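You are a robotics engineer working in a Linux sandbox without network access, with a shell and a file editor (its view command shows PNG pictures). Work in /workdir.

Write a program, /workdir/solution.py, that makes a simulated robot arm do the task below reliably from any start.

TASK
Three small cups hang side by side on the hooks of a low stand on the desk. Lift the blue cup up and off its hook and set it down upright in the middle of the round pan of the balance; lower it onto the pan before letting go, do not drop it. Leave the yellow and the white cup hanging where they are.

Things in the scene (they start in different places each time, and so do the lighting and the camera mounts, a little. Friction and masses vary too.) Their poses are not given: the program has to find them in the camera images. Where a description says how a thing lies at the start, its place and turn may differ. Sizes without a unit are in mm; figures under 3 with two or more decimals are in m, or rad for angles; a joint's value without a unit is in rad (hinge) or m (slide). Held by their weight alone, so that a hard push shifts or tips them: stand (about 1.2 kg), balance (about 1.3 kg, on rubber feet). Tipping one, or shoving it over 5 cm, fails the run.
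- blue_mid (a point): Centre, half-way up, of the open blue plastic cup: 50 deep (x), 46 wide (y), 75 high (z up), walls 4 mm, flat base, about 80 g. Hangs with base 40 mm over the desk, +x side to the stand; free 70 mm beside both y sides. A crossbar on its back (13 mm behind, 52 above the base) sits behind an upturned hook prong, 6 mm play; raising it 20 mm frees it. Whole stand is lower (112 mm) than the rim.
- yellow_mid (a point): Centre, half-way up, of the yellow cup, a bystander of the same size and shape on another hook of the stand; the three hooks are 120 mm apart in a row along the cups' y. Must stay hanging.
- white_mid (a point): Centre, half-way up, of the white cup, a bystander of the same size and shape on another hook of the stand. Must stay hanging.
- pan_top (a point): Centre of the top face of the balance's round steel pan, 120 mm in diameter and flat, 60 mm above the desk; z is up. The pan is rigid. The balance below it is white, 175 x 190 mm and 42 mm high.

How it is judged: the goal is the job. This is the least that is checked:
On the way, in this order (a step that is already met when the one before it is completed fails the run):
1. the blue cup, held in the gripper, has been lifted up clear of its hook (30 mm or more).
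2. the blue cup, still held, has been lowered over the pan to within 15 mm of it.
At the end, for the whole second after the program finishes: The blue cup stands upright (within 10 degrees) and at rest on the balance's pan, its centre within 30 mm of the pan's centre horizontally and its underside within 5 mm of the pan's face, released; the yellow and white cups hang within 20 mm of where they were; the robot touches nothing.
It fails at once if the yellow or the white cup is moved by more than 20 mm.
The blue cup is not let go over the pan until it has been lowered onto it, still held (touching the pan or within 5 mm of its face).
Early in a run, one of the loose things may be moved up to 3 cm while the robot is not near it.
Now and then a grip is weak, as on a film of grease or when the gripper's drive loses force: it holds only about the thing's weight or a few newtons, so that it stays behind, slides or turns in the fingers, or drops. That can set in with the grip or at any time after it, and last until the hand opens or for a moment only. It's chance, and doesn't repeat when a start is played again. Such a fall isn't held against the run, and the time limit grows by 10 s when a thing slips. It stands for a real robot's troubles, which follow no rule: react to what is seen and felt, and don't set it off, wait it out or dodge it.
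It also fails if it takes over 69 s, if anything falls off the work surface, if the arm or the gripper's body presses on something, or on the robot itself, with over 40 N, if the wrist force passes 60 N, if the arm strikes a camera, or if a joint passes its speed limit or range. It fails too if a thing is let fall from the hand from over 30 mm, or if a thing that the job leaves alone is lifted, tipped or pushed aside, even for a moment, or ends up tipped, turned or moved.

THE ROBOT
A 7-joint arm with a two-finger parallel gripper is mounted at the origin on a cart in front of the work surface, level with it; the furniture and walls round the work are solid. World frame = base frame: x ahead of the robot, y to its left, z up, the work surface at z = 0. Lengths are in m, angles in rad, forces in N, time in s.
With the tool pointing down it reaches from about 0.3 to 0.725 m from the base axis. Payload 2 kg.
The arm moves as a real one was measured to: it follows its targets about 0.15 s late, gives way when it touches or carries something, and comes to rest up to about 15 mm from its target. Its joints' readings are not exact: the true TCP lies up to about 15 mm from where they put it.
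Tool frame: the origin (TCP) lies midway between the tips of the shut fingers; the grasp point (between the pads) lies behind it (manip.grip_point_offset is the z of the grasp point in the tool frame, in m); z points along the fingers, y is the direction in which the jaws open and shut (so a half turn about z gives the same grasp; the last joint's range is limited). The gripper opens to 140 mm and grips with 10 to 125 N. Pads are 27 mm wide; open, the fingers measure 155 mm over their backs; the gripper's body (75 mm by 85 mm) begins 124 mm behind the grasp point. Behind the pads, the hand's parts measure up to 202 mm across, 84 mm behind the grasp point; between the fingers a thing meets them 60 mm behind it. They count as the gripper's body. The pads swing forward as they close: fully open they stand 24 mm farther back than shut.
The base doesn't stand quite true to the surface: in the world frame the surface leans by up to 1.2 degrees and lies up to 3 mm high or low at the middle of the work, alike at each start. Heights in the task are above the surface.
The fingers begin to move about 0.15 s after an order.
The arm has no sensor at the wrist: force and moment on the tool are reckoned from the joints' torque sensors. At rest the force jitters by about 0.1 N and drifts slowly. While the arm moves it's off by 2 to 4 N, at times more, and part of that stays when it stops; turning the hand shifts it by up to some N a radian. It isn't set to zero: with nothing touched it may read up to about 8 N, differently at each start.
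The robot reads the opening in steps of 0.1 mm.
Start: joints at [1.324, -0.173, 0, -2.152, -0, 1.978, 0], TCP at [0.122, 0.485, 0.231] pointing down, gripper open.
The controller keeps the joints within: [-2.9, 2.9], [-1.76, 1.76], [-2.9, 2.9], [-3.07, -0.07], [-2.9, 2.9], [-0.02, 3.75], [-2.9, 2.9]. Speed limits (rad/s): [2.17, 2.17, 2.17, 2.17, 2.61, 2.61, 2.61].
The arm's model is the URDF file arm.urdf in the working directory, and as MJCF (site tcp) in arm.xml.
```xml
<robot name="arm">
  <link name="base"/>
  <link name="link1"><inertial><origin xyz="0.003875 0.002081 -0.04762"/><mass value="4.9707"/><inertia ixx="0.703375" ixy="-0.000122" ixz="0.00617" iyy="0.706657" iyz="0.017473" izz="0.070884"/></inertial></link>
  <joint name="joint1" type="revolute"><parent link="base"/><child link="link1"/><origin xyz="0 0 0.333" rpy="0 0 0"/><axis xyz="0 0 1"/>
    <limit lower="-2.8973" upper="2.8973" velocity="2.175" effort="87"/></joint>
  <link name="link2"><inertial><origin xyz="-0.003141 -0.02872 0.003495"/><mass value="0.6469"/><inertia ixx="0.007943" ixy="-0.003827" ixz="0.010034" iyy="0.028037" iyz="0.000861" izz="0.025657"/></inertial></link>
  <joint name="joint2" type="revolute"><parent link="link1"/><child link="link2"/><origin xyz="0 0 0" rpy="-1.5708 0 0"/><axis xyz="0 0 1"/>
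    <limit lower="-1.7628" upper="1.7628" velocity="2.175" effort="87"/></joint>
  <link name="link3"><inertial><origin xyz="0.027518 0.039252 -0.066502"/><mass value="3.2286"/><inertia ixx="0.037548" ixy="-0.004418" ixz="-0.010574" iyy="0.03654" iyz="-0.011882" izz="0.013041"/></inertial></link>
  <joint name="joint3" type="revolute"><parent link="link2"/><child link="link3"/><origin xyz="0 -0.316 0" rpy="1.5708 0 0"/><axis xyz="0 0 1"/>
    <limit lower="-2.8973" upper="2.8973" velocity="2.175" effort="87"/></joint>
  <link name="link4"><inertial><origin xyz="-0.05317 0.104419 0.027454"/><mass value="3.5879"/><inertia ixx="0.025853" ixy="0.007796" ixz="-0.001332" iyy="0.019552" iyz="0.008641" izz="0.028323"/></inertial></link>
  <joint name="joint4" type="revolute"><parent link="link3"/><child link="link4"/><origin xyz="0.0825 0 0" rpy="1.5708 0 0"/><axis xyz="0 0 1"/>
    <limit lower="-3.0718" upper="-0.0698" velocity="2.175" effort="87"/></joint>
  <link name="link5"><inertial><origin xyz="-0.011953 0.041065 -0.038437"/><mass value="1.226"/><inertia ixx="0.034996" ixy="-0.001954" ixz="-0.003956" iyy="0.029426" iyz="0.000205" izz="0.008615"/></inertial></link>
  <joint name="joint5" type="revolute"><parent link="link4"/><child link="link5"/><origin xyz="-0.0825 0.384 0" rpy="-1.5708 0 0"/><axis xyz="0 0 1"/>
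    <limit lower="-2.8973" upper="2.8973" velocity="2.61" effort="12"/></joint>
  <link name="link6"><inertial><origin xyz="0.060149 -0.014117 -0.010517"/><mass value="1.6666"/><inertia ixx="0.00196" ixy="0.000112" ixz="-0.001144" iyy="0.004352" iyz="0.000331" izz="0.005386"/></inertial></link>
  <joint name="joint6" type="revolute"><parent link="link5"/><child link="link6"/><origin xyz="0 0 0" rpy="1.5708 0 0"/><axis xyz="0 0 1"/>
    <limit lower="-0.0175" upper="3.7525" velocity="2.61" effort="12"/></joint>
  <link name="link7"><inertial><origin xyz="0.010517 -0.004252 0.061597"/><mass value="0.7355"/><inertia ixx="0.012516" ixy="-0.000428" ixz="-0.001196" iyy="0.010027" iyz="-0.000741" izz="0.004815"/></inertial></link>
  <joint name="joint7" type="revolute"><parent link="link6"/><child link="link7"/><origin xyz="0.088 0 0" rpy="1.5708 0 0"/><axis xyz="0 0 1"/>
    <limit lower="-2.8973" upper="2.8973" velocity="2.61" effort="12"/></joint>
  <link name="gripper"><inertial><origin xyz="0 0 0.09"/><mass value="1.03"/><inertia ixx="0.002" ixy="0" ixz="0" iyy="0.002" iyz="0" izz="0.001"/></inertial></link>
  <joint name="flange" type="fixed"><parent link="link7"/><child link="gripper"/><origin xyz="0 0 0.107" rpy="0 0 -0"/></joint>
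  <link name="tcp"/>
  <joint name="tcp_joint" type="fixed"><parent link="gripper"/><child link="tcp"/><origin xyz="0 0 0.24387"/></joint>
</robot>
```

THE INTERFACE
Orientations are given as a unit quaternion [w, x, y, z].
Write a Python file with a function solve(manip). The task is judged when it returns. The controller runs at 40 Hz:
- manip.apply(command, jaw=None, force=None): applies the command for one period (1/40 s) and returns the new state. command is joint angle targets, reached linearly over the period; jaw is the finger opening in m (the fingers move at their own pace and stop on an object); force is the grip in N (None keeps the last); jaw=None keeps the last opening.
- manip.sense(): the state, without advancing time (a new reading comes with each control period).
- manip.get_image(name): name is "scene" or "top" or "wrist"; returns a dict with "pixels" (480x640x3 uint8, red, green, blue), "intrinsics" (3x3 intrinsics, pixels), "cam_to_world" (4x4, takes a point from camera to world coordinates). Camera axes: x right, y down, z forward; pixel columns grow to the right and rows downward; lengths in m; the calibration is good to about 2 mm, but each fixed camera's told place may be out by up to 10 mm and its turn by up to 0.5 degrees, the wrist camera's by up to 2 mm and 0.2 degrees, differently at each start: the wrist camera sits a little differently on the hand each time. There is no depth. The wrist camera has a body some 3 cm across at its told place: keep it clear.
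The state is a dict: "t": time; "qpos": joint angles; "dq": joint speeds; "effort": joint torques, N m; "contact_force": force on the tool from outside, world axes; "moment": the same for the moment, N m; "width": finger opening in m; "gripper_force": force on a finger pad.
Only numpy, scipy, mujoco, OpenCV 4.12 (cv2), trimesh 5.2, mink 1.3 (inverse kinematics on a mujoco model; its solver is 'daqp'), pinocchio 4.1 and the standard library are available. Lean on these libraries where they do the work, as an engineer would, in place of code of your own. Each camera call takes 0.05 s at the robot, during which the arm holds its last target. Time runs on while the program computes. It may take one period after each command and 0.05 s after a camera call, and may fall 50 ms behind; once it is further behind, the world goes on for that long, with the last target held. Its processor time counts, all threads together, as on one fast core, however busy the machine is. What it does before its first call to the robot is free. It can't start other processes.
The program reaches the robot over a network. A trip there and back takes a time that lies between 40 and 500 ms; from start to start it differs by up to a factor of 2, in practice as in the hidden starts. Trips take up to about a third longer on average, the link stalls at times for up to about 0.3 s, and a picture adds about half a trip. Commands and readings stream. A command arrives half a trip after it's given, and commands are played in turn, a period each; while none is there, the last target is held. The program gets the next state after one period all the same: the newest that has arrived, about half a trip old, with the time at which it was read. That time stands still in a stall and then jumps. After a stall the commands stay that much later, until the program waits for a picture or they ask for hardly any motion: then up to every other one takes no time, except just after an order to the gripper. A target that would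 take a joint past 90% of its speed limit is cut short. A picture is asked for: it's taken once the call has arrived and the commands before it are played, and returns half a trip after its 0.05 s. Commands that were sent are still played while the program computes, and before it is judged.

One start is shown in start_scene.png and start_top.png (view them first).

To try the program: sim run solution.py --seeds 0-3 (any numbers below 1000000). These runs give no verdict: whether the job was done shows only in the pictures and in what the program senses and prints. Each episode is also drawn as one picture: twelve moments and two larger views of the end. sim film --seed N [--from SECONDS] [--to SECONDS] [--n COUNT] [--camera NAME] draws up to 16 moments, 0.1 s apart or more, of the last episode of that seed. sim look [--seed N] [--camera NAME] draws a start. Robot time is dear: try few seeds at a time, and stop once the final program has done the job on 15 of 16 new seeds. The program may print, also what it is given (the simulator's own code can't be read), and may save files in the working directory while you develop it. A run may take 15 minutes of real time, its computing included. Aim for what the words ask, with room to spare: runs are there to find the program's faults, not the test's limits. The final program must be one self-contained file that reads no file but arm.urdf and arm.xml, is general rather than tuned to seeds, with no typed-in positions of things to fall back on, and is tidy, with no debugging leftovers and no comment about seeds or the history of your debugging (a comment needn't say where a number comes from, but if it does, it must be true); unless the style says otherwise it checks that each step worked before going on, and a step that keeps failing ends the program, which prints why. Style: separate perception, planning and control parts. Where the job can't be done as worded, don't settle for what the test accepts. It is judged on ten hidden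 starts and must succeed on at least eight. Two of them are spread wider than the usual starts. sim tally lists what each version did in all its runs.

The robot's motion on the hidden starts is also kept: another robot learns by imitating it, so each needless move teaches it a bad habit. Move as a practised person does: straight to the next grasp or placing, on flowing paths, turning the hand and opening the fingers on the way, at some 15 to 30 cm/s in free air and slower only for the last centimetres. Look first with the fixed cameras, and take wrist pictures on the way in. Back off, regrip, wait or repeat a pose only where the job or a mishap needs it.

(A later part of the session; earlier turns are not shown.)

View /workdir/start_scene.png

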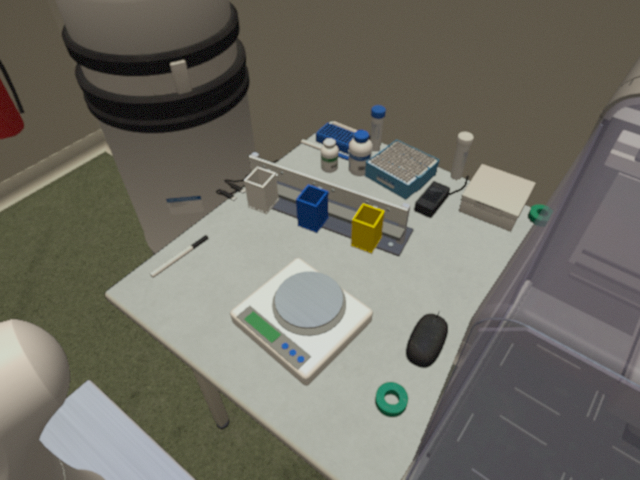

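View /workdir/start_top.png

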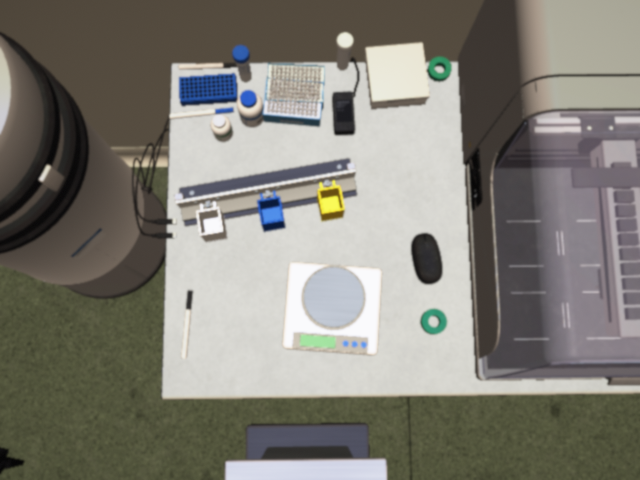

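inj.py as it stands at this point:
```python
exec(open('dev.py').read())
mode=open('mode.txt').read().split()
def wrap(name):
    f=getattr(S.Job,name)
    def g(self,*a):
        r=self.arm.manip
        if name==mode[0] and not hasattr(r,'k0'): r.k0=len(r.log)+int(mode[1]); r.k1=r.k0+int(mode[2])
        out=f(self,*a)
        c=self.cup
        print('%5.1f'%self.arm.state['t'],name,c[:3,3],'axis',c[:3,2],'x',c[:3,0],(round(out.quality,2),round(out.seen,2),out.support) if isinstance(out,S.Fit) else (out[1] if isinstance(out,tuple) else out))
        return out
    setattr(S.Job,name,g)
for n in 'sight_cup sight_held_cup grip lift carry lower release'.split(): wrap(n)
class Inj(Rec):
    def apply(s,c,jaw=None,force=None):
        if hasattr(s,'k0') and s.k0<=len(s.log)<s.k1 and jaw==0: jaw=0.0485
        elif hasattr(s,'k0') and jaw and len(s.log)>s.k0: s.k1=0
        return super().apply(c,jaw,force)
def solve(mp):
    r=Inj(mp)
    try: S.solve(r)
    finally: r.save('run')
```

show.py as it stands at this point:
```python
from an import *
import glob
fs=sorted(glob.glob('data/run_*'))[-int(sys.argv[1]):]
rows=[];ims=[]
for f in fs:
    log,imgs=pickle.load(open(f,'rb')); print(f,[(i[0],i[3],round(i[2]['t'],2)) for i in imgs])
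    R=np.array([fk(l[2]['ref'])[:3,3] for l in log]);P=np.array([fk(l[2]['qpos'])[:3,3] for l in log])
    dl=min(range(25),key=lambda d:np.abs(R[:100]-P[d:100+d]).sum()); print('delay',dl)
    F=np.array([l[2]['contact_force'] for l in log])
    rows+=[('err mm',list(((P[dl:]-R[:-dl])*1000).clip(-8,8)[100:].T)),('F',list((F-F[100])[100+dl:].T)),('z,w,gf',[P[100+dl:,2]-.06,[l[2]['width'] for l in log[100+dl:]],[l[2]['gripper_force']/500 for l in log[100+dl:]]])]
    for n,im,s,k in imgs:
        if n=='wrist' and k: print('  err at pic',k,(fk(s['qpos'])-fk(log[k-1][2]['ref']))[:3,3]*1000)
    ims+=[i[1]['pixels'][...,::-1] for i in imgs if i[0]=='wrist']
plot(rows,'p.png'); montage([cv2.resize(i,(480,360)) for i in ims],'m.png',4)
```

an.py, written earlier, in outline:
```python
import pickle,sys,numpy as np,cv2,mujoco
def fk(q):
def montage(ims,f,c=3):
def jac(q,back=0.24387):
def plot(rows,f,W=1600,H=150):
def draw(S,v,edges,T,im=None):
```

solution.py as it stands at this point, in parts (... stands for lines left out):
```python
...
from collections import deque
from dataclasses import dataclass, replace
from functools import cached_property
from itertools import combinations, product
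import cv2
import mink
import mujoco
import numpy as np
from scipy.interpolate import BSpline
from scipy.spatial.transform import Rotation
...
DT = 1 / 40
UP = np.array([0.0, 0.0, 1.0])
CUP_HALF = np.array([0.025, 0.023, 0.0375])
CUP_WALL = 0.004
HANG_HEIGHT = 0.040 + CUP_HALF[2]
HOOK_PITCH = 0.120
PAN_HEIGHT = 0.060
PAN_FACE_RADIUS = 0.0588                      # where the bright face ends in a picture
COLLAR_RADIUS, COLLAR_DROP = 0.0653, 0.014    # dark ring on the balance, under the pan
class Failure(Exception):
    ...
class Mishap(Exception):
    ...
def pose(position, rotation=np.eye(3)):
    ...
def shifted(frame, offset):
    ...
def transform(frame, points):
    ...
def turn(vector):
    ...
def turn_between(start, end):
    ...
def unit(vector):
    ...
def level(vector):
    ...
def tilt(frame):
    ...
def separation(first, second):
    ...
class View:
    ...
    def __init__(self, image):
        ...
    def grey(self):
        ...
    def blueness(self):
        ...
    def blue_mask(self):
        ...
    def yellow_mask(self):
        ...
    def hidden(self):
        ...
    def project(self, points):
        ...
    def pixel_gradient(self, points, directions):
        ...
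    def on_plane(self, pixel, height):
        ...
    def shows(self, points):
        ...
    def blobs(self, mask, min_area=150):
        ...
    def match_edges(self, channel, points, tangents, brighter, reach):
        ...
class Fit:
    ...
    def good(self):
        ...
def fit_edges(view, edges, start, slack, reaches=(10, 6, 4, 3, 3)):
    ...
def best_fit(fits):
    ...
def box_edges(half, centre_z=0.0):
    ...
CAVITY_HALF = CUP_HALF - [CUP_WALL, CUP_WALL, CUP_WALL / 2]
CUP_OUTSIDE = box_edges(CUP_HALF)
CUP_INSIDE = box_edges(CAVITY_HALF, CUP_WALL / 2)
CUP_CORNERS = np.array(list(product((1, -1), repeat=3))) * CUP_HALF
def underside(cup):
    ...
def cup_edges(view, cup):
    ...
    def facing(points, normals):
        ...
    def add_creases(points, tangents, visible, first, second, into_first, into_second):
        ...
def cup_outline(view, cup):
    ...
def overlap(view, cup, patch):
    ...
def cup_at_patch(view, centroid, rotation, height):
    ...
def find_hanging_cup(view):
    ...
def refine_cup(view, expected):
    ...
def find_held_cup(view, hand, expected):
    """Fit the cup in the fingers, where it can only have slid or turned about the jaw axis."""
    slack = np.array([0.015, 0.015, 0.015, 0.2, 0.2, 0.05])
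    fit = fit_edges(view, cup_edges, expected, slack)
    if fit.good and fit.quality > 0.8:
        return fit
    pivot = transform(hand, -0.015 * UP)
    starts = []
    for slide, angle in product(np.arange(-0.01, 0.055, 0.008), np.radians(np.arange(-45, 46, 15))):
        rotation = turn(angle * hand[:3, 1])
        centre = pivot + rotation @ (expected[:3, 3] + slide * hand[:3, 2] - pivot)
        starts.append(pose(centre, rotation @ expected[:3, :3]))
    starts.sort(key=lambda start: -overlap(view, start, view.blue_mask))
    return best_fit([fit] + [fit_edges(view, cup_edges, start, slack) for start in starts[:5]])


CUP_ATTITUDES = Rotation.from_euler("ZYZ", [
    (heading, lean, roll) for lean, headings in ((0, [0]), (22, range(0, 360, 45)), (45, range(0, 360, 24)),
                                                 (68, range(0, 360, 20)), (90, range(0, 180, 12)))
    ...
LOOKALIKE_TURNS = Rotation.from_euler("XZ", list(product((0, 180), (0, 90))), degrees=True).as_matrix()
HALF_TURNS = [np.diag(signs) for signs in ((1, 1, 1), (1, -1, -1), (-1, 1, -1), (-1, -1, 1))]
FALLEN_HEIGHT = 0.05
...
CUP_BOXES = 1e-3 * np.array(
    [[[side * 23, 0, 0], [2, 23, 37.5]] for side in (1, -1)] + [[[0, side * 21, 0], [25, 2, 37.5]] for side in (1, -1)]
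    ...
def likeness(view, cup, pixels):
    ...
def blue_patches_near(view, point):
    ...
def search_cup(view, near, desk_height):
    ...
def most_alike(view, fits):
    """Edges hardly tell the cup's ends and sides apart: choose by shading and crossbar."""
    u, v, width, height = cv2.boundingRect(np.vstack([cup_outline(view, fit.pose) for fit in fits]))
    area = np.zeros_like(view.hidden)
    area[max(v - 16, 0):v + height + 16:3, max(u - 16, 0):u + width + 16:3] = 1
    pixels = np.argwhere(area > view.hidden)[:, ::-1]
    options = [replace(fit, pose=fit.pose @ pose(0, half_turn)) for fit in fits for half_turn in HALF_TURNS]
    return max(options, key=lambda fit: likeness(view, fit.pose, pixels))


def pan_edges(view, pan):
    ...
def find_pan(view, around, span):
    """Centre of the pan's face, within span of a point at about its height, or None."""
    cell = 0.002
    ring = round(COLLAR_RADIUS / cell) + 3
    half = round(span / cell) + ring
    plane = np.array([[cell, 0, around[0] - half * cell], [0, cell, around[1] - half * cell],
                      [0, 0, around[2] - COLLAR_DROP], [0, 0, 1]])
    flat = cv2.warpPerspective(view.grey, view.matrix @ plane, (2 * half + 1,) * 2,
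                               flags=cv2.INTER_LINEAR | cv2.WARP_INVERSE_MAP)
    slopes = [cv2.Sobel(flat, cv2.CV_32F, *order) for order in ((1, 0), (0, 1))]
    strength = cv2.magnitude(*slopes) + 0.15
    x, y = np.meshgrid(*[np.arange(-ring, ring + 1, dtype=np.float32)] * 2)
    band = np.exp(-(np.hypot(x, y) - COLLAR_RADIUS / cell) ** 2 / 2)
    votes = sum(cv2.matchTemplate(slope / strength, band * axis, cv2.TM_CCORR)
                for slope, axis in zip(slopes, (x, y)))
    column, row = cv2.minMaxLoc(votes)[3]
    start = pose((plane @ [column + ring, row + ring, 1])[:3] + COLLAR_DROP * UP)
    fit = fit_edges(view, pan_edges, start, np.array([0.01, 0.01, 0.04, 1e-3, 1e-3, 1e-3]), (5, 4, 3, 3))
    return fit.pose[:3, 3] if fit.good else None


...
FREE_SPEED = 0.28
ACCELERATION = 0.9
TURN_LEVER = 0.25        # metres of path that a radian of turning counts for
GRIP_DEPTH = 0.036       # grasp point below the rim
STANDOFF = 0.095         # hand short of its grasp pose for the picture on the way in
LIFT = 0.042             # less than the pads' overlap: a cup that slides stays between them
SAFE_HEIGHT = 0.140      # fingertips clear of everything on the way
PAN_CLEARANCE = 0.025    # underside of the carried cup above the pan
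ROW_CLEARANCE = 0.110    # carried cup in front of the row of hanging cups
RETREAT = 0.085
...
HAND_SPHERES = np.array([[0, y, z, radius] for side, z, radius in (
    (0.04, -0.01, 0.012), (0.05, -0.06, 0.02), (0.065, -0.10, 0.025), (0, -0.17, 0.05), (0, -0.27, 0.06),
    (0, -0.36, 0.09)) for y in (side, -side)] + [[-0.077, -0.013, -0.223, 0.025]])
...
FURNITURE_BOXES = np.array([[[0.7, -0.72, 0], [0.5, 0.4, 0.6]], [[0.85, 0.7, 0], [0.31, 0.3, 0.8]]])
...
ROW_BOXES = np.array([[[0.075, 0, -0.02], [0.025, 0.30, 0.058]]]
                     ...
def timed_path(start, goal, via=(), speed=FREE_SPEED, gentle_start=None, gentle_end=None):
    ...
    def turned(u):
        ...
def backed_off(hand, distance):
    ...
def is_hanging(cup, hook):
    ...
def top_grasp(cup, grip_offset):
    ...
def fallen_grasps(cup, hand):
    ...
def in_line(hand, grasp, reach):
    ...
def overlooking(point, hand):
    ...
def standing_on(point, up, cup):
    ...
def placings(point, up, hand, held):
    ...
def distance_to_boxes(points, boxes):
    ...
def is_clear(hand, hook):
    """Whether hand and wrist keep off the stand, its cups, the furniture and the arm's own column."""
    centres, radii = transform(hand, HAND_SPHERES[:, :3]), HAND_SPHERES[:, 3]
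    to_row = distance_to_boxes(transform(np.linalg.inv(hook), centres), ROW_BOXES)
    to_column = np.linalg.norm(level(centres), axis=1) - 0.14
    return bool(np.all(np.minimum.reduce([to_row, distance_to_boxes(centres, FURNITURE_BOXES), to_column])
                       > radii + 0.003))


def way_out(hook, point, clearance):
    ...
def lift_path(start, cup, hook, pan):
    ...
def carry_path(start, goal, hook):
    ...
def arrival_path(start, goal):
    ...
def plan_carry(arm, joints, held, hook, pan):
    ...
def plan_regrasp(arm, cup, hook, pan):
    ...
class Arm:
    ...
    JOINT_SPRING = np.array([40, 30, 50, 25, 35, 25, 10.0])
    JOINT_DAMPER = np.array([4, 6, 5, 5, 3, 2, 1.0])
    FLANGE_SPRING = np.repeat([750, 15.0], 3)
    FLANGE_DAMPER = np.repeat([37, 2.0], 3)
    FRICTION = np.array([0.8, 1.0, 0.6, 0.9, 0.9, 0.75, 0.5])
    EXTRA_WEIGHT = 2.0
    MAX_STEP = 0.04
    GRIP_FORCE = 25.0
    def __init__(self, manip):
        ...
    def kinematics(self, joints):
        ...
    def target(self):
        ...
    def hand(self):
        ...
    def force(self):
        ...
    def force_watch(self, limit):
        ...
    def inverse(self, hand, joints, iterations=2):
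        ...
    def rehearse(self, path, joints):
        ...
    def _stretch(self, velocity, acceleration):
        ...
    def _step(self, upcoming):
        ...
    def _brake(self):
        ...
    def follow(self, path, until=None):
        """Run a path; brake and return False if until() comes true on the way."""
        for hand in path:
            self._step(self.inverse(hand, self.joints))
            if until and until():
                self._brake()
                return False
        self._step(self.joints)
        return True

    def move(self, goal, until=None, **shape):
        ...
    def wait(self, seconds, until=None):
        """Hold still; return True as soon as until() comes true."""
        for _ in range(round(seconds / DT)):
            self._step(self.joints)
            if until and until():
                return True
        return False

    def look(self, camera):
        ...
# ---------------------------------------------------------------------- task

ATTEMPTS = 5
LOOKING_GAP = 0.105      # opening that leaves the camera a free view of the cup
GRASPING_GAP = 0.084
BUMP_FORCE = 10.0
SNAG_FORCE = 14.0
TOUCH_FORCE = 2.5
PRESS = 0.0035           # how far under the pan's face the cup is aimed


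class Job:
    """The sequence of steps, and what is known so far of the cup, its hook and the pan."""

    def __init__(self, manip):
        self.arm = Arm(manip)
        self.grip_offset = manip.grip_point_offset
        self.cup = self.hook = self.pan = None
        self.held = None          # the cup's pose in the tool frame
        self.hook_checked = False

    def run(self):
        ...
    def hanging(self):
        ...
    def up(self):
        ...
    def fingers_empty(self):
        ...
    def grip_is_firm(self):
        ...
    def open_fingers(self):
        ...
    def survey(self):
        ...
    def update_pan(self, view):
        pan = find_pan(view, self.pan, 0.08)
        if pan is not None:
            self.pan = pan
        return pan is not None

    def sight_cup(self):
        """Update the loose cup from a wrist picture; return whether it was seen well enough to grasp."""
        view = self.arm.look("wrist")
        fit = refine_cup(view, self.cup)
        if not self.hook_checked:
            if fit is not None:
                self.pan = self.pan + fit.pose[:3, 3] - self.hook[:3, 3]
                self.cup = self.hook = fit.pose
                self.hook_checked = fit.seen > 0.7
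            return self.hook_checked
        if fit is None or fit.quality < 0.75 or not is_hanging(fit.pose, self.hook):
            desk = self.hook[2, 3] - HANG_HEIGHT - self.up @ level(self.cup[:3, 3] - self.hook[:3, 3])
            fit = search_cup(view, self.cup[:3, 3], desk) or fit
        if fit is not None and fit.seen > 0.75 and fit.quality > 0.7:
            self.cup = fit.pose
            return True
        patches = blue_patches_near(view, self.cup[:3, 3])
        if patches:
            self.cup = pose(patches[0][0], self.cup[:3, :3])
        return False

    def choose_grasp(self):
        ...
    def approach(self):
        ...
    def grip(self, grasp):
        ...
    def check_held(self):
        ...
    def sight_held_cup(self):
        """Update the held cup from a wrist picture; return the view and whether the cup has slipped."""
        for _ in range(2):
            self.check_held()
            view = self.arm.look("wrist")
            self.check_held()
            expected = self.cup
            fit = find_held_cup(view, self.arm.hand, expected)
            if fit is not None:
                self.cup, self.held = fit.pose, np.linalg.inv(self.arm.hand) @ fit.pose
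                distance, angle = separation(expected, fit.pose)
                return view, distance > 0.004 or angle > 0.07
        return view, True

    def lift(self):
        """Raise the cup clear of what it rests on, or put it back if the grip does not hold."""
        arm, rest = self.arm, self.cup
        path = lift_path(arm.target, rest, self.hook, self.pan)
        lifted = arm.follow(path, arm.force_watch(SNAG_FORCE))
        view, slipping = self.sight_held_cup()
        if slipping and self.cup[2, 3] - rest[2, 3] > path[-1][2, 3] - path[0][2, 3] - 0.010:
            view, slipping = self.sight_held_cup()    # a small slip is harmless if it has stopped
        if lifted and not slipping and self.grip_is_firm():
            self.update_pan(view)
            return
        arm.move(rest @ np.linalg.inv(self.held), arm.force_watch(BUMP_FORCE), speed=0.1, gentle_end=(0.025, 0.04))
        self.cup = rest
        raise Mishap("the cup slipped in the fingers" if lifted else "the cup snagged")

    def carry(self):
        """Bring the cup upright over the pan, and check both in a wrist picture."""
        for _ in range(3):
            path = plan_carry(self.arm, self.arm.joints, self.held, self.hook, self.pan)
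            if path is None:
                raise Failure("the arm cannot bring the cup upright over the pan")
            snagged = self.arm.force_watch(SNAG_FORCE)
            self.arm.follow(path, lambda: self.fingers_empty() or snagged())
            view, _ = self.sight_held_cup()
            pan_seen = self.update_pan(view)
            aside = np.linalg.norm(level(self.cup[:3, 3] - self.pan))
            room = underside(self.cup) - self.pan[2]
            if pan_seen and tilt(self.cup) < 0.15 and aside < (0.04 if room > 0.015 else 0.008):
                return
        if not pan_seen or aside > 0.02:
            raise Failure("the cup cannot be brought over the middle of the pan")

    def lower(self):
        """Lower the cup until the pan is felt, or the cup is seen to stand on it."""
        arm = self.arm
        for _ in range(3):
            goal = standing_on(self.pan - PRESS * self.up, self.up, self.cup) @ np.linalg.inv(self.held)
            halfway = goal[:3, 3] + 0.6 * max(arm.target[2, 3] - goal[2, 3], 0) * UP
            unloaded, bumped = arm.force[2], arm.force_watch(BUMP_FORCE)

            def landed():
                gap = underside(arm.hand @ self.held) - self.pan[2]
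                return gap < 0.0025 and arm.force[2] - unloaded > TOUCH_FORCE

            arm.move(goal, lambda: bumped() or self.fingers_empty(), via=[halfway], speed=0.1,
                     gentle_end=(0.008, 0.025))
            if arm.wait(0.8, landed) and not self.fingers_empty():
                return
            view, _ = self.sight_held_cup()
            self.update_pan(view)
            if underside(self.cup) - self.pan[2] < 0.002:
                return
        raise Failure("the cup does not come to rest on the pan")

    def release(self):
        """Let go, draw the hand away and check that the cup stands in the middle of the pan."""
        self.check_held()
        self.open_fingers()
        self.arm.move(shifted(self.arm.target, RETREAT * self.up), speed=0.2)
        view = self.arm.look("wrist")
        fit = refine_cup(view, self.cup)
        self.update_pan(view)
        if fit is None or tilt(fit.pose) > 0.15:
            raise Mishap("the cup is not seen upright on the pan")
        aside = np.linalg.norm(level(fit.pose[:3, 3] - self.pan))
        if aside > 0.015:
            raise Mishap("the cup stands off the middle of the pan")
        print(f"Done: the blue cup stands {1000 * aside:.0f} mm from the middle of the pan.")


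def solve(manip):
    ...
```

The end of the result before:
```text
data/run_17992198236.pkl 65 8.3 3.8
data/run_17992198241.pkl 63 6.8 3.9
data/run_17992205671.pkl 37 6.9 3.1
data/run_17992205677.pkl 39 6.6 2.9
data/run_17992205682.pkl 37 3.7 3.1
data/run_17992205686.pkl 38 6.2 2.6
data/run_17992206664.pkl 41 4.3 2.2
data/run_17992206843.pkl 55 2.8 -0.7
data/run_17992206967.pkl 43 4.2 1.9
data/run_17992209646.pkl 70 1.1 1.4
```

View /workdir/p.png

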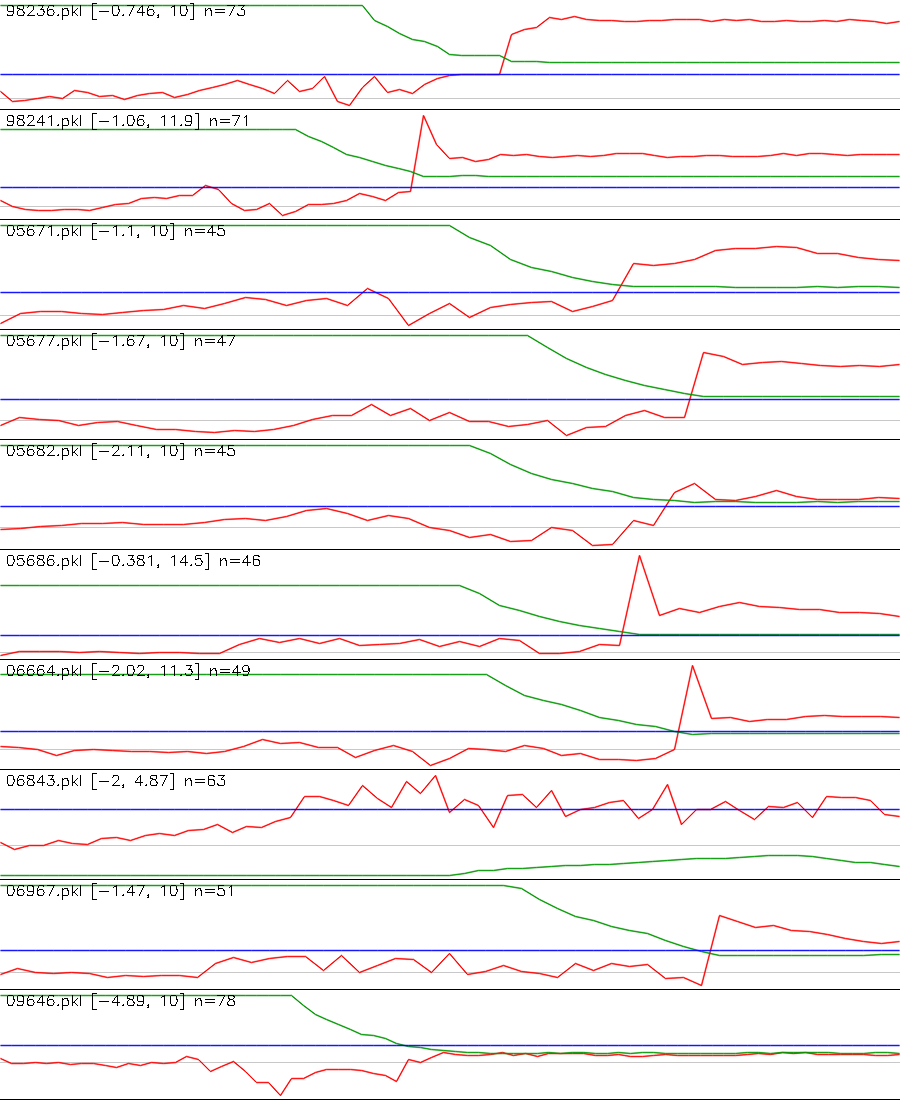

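```bash
cd /workdir; python - <<'E'
p='parts/1_perc.py'; s=open(p).read()
s=s.replace("    return max(options, key=lambda fit: likeness(view, fit.pose, pixels))","""    # Resting on its brackets the cup has its rim raised, which settles a tie.
    return max(options, key=lambda fit: likeness(view, fit.pose, pixels) + 0.01 * np.clip(3 * fit.pose[2, 2], -1, 1))""")
s=s.replace('''    cell = 0.002
''','''    if unit(view.eye - around)[2] < 0.5:
        return None    # too flat a view to measure it
    cell = 0.002
''')
open(p,'w').write(s)
p='parts/4_task.py'; s=open(p).read()
s=s.replace("TOUCH_FORCE = 2.5\nPRESS = 0.0035 ","LIGHT_TOUCH, FIRM_TOUCH = 2.5, 6.0\nPRESS = 0.005  ")
s=s.replace("        self.hook_checked = False\n","""        self.hook_checked = self.pan_checked = False    # measured by the wrist camera
        self.pan_in_view = False                        # measured in the latest picture
""")
s=s.replace('''        if pan is not None:
            self.pan = pan
        return pan is not None
''','''        self.pan_in_view = pan is not None
        if self.pan_in_view:
            self.pan, self.pan_checked = pan, True
''')
s=s.replace('''            return self.hook_checked
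''','''            return self.hook_checked
        self.update_pan(view)
''')
s=s.replace('''"""Update the held cup from a wrist picture; return the view and whether the cup has slipped."""''','''"""Update the held cup and the pan from a wrist picture; return whether the cup has slipped."""''')
s=s.replace('''            expected = self.cup
''','''            self.update_pan(view)
            expected = self.cup
''').replace("return view, distance","return distance").replace("return view, True","return True").replace("view, slipping =","slipping =")
s=s.replace('''            self.update_pan(view)
            return
        arm.move(rest''','''            return
        arm.move(rest''')
s=s.replace('''            view, _ = self.sight_held_cup()
            pan_seen = self.update_pan(view)
''','''            self.sight_held_cup()
''').replace("pan_seen","self.pan_checked")
a=s.index("    def lower"); b=s.index("    def release")
s=s[:a]+'''    def lower(self):
        """Lower the cup until the pan is felt, or the cup is seen to stand on it."""
        arm = self.arm
        unloaded, bumped = arm.force[2], arm.force_watch(BUMP_FORCE)

        def seen_down():
            return self.pan_in_view and underside(arm.hand @ self.held) - self.pan[2] < 0.002

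        def felt_down():
            return arm.force[2] - unloaded > (LIGHT_TOUCH if seen_down() else FIRM_TOUCH)

        for _ in range(4):
            goal = standing_on(self.pan - PRESS * self.up, self.up, self.cup) @ np.linalg.inv(self.held)
            above = goal[:3, 3] + 0.6 * max(arm.target[2, 3] - goal[2, 3], 0) * UP
            arm.move(goal, lambda: bumped() or self.fingers_empty(), via=[above], speed=0.1,
                     gentle_end=(0.008, 0.025))
            if arm.wait(0.8, felt_down):
                return
            slipped = self.sight_held_cup()
            if seen_down():
                return
            if not (slipped or self.pan_in_view):
                self.pan = self.pan - PRESS * self.up
        raise Failure("the cup does not come to rest on the pan")

'''+s[b:]
open(p,'w').write(s)
E
cat parts/*.py > solution.py;  sim run inj.py --seeds 104; echo carry 36 20 > mode.txt; sim run inj.py --seeds 110,100; python show.py 3 > /dev/null
```

View /workdir/m.png

```text
seed 104: ran (40.4 s, 2.56 s of it while the program computed)
  peaks (forces smoothed over 0.04 s; joint_speed as a share of its limit): {'wrist_N': 7.09, 'joint_speed': 0.72}
  printed:
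      4.2 sight_cup [0.6012 0.0039 0.0842] axis [-0.0185  0.0195  0.9996] x [ 0.9457 -0.3243  0.0239] True
      5.8 grip [0.6012 0.0039 0.0842] axis [-0.0185  0.0195  0.9996] x [ 0.9457 -0.3243  0.0239] None
      7.0 sight_held_cup [0.6015 0.0047 0.1253] axis [-0.0256  0.02    0.9995] x [ 0.9469 -0.3199  0.0306] False
      7.0 lift [0.6015 0.0047 0.1253] axis [-0.0256  0.02    0.9995] x [ 0.9469 -0.3199  0.0306] None
    Grasping afresh: the cup slipped out of the fingers.
      9.7 sight_cup [0.5405 0.0354 0.05  ] axis [-0.0192  0.0213  0.9996] x [ 0.9458 -0.3237  0.0251] False
     11.9 sight_cup [0.5533 0.0287 0.0318] axis [-0.9941 -0.1069  0.0172] x [ 0.0069 -0.2205 -0.9754] True
     14.1 sight_cup [0.5588 0.0404 0.041 ] axis [0.9126 0.1668 0.3733] x [ 0.3685  0.06   -0.9277] True
     16.5 sight_cup [0.5544 0.0349 0.04  ] axis [0.9193 0.1664 0.3567] x [ 0.3555  0.0384 -0.9339] True
     19.3 grip [0.5544 0.0349 0.04  ] axis [0.9193 0.1664 0.3567] x [ 0.3555  0.0384 -0.9339] None
     20.8 sight_held_cup [0.557  0.0352 0.1332] axis [0.9229 0.1554 0.3523] x [ 0.3471  0.0601 -0.9359] False
     20.8 lift [0.557  0.0352 0.1332] axis [0.9229 0.1554 0.3523] x [ 0.3471  0.0601 -0.9359] None
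     24.2 sight_held_cup [0.4031 0.0578 0.1167] axis [ 0.1206 -0.3784  0.9177] x [ 0.3346 -0.8549 -0.3965] True
     25.7 sight_held_cup [0.4033 0.0609 0.1226] axis [-0.0252  0.0115  0.9996] x [ 0.3577 -0.9336  0.0198] False
     25.7 carry [0.4033 0.0609 0.1226] axis [-0.0252  0.0115  0.9996] x [ 0.3577 -0.9336  0.0198] None
     26.7 lower [0.4033 0.0609 0.1226] axis [-0.0252  0.0115  0.9996] x [ 0.3577 -0.9336  0.0198] None
    Grasping afresh: the cup stands off the middle of the pan.
     29.1 sight_cup [0.4127 0.037  0.1083] axis [-0.051  -0.0107  0.9986] x [ 0.3689 -0.9294  0.0089] True
     31.4 sight_cup [0.4028 0.0258 0.1006] axis [-0.0184  0.0123  0.9998] x [ 0.2943 -0.9556  0.0171] True
     34.2 grip [0.4028 0.0258 0.1006] axis [-0.0184  0.0123  0.9998] x [ 0.2943 -0.9556  0.0171] None
     35.3 sight_held_cup [0.4021 0.029  0.1335] axis [-0.0218  0.0164  0.9996] x [ 0.2922 -0.9561  0.0221] False
     35.3 lift [0.4021 0.029  0.1335] axis [-0.0218  0.0164  0.9996] x [ 0.2922 -0.9561  0.0221] None
     36.4 sight_held_cup [0.401  0.06   0.1252] axis [-0.0161  0.0225  0.9996] x [ 0.2905 -0.9565  0.0262] False
     36.4 carry [0.401  0.06   0.1252] axis [-0.0161  0.0225  0.9996] x [ 0.2905 -0.9565  0.0262] None
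     37.3 lower [0.401  0.06   0.1252] axis [-0.0161  0.0225  0.9996] x [ 0.2905 -0.9565  0.0262] None
    Done: the blue cup stands 2 mm from the middle of the pan.
     39.0 release [0.4024 0.0595 0.1014] axis [-0.0179  0.0225  0.9996] x [ 0.2939 -0.9555  0.0267] None
    saved data/run_17992211068.pkl
seed 104 drawn, picture: /workdir/pics/film_16_104.png
1 run
seed 110: ran (12.56 s)
  peaks (forces smoothed over 0.04 s; joint_speed as a share of its limit): {'wrist_N': 5.12, 'joint_speed': 0.41}
  printed:
      4.3 sight_cup [ 0.6417 -0.034   0.085 ] axis [-0.017   0.0264  0.9995] x [ 0.9993 -0.0314  0.0179] True
      6.0 grip [ 0.6417 -0.034   0.085 ] axis [-0.017   0.0264  0.9995] x [ 0.9993 -0.0314  0.0179] None
      7.2 sight_held_cup [ 0.644  -0.0327  0.1273] axis [-0.0231  0.0312  0.9992] x [ 0.9993 -0.0275  0.024 ] False
      7.2 lift [ 0.644  -0.0327  0.1273] axis [-0.0231  0.0312  0.9992] x [ 0.9993 -0.0275  0.024 ] None
      8.7 sight_held_cup [ 0.4939 -0.0173  0.1047] axis [-0.045   0.0246  0.9987] x [0.9988 0.0195 0.0445] True
      8.7 carry [ 0.4939 -0.0173  0.1047] axis [-0.045   0.0246  0.9987] x [0.9988 0.0195 0.0445] None
      9.4 lower [ 0.4939 -0.0173  0.1047] axis [-0.045   0.0246  0.9987] x [0.9988 0.0195 0.0445] None
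    Done: the blue cup stands 3 mm from the middle of the pan.
     11.2 release [ 0.4997 -0.0176  0.1036] axis [-0.0314  0.0247  0.9992] x [0.9993 0.0192 0.0309] None
    saved data/run_17992211275.pkl
seed 100: ran (11.6 s)
  peaks (forces smoothed over 0.04 s; joint_speed as a share of its limit): {'wrist_N': 5.24, 'joint_speed': 0.38}
  printed:
      4.0 sight_cup [0.6251 0.0643 0.0839] axis [-0.0201  0.0192  0.9996] x [ 0.9917 -0.1264  0.0223] True
      5.5 grip [0.6251 0.0643 0.0839] axis [-0.0201  0.0192  0.9996] x [ 0.9917 -0.1264  0.0223] None
      6.6 sight_held_cup [0.6259 0.0655 0.126 ] axis [-0.0286  0.0179  0.9994] x [ 0.992  -0.1221  0.0306] False
      6.6 lift [0.6259 0.0655 0.126 ] axis [-0.0286  0.0179  0.9994] x [ 0.992  -0.1221  0.0306] None
      8.1 sight_held_cup [0.4571 0.0896 0.1026] axis [-0.022   0.0148  0.9996] x [ 0.9915 -0.1277  0.0237] True
      8.1 carry [0.4571 0.0896 0.1026] axis [-0.022   0.0148  0.9996] x [ 0.9915 -0.1277  0.0237] None
      8.7 lower [0.4571 0.0896 0.1026] axis [-0.022   0.0148  0.9996] x [ 0.9915 -0.1277  0.0237] None
    Done: the blue cup stands 2 mm from the middle of the pan.
     10.2 release [0.4605 0.0893 0.1019] axis [-0.024   0.0197  0.9995] x [ 0.9919 -0.1245  0.0263] None
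    saved data/run_17992211257.pkl
seed 100 drawn, picture: /workdir/pics/film_18_100.png
seed 110 drawn, picture: /workdir/pics/film_18_110.png
2 run
```

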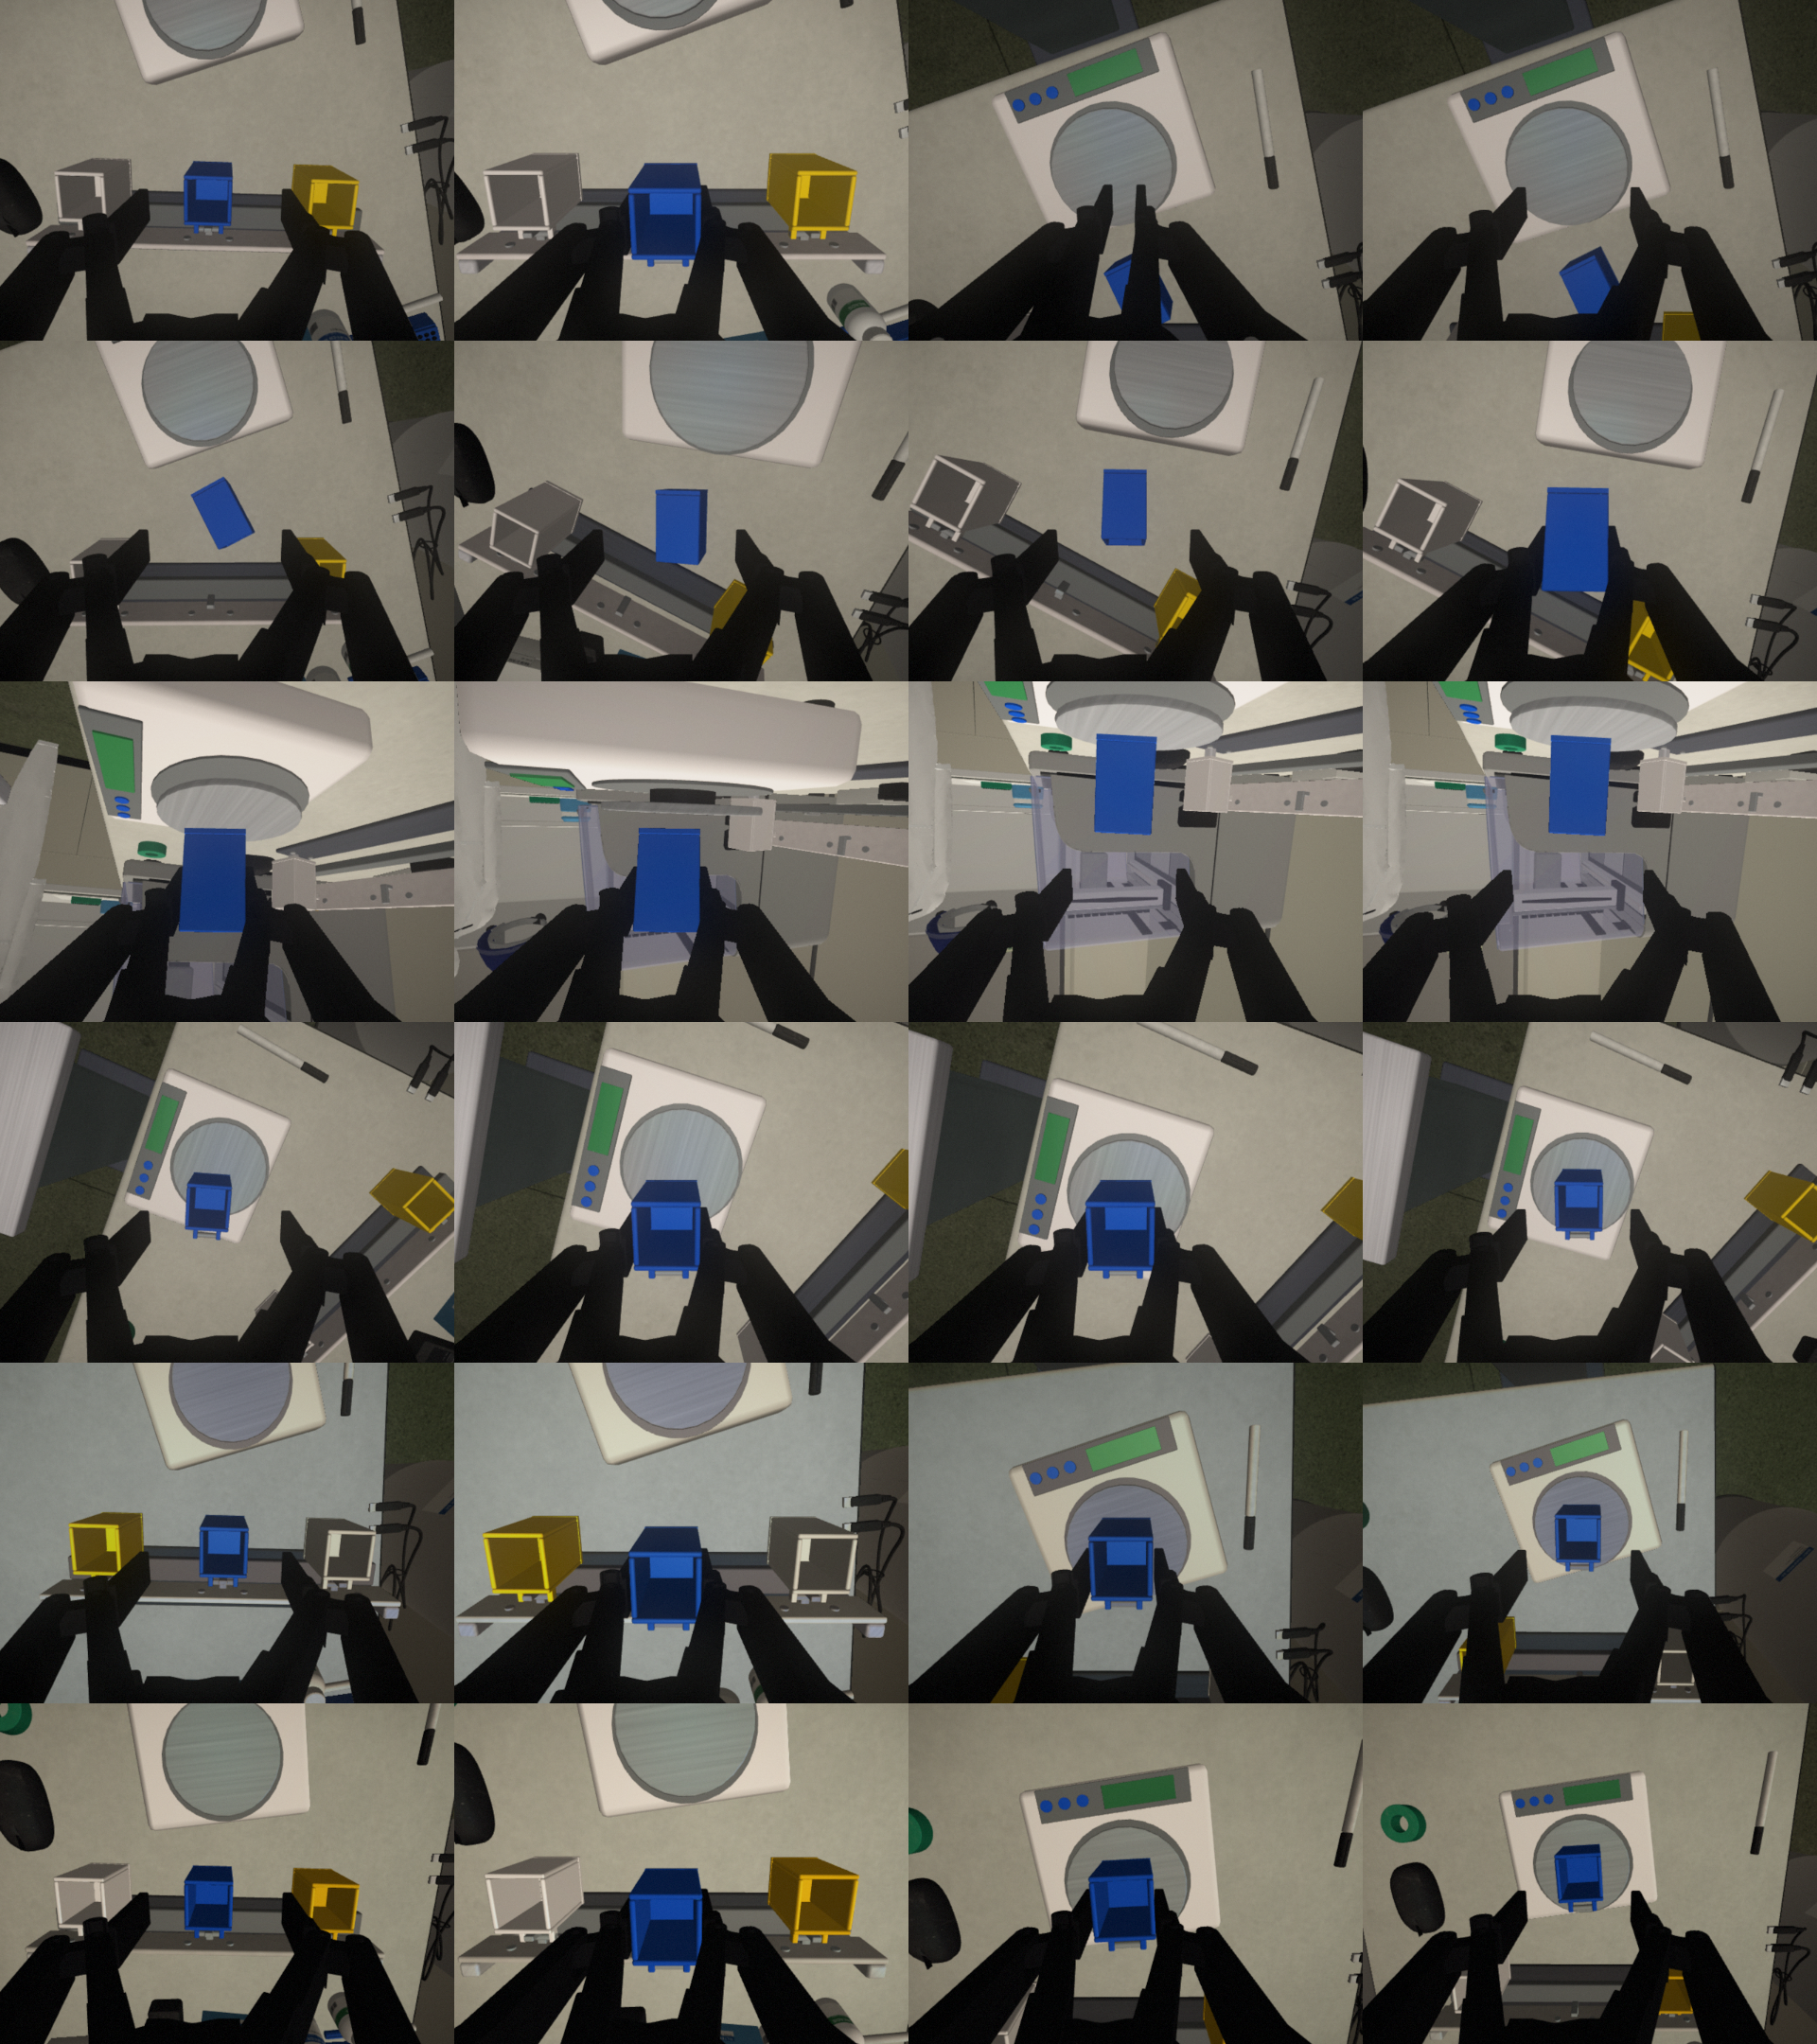

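```bash
cd /workdir; python - <<'E'
p='parts/1_perc.py'; s=open(p).read()
s=s.replace('''    slack = np.array([0.015, 0.015, 0.015, 0.2, 0.2, 0.05])
    fit = fit_edges(view, cup_edges, expected, slack)
    if fit.good and fit.quality > 0.8:
        return fit
''','''    steady = fit_edges(view, cup_edges, expected, np.repeat([0.01, 0.03], 3))
    if steady.good and steady.quality > 0.8:
        return steady
''')
s=s.replace('''    return best_fit([fit] + [fit_edges(view, cup_edges, start, slack) for start in starts[:5]])
''','''    slipped = [fit_edges(view, cup_edges, start, np.repeat([0.015, 0.12], 3)) for start in starts[:6]]
    return best_fit([steady] + [fit for fit in slipped if not steady.good or fit.support > steady.support + 25])
''')
open(p,'w').write(s)
p='parts/2_plan.py'; s=open(p).read()
s=s.replace('''    return bool(np.all(np.minimum.reduce([to_row, distance_to_boxes(centres, FURNITURE_BOXES), to_column])
                       > radii + 0.003))''','''    to_desk = centres[:, 2] - np.where(HAND_SPHERES[:, 2] < -0.15, 0.05, -0.01)    # fingers may go right down
    room = np.minimum.reduce([to_row, distance_to_boxes(centres, FURNITURE_BOXES), to_column, to_desk])
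    return bool(np.all(room > radii + 0.003))''').replace("keep off the stand, its cups, the furniture and the arm's own column","keep off the desk, the stand, its cups, the furniture and the arm's column")
open(p,'w').write(s)
E
cat parts/*.py > solution.py; python t5.py | tail -1; cat > t6.py <<'E'
from an import *
import solution as S, glob
for f,i0,ii in (('data/run_17992211068.pkl',8,(9,10)),('data/run_17992209965.pkl',13,(14,15,16)),('data/run_17992211275.pkl',2,(3,)),('data/run_17992211257.pkl',2,(3,)),('data/run_17992206664.pkl',4,(2,5))):
    log,imgs=pickle.load(open(f,'rb'))
    v=S.View(imgs[i0][1]); h=fk(imgs[i0][2]['qpos']); c=S.search_cup(v,h[:3,3],.05) if i0>5 else None
    if i0>5:
        prev=S.View(imgs[i0-1][1]); c=S.search_cup(prev,h[:3,3],.003).pose
        k=[k for k in range(imgs[i0-1][3],imgs[i0][3]) if log[k][2]['gripper_force']>12][0]; held=np.linalg.inv(fk(log[k][2]['qpos']))@c
    else: held=S.pose([0,0,-.0175],np.diag([1,-1,-1.]))
    for i in (i0,*ii):
        v=S.View(imgs[i][1]); h=fk(imgs[i][2]['qpos']); r=S.find_held_cup(v,h,h@held)
        print(f[-9:],i,r and (round(r.quality,2),round(r.seen,2),r.support,np.round(S.separation(h@held,r.pose),3)))
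E
python t6.py
```

```text
Counter({'ok': 51, 'nograsp': 9})
11068.pkl 8 (np.float64(0.92), 1.0, np.int64(106), array([0.002, 0.024]))
11068.pkl 9 (np.float64(0.68), 0.92, np.int64(52), array([0.002, 0.014]))
11068.pkl 10 (np.float64(1.0), 1.0, np.int64(56), array([0.002, 0.093]))
Traceback (most recent call last):
  File "/workdir/t6.py", line 7, in <module>
    prev=S.View(imgs[i0-1][1]); c=S.search_cup(prev,h[:3,3],.003).pose
                                  ^^^^^^^^^^^^^^^^^^^^^^^^^^^^^^^^^^^^
AttributeError: 'NoneType' object has no attribute 'pose'
```

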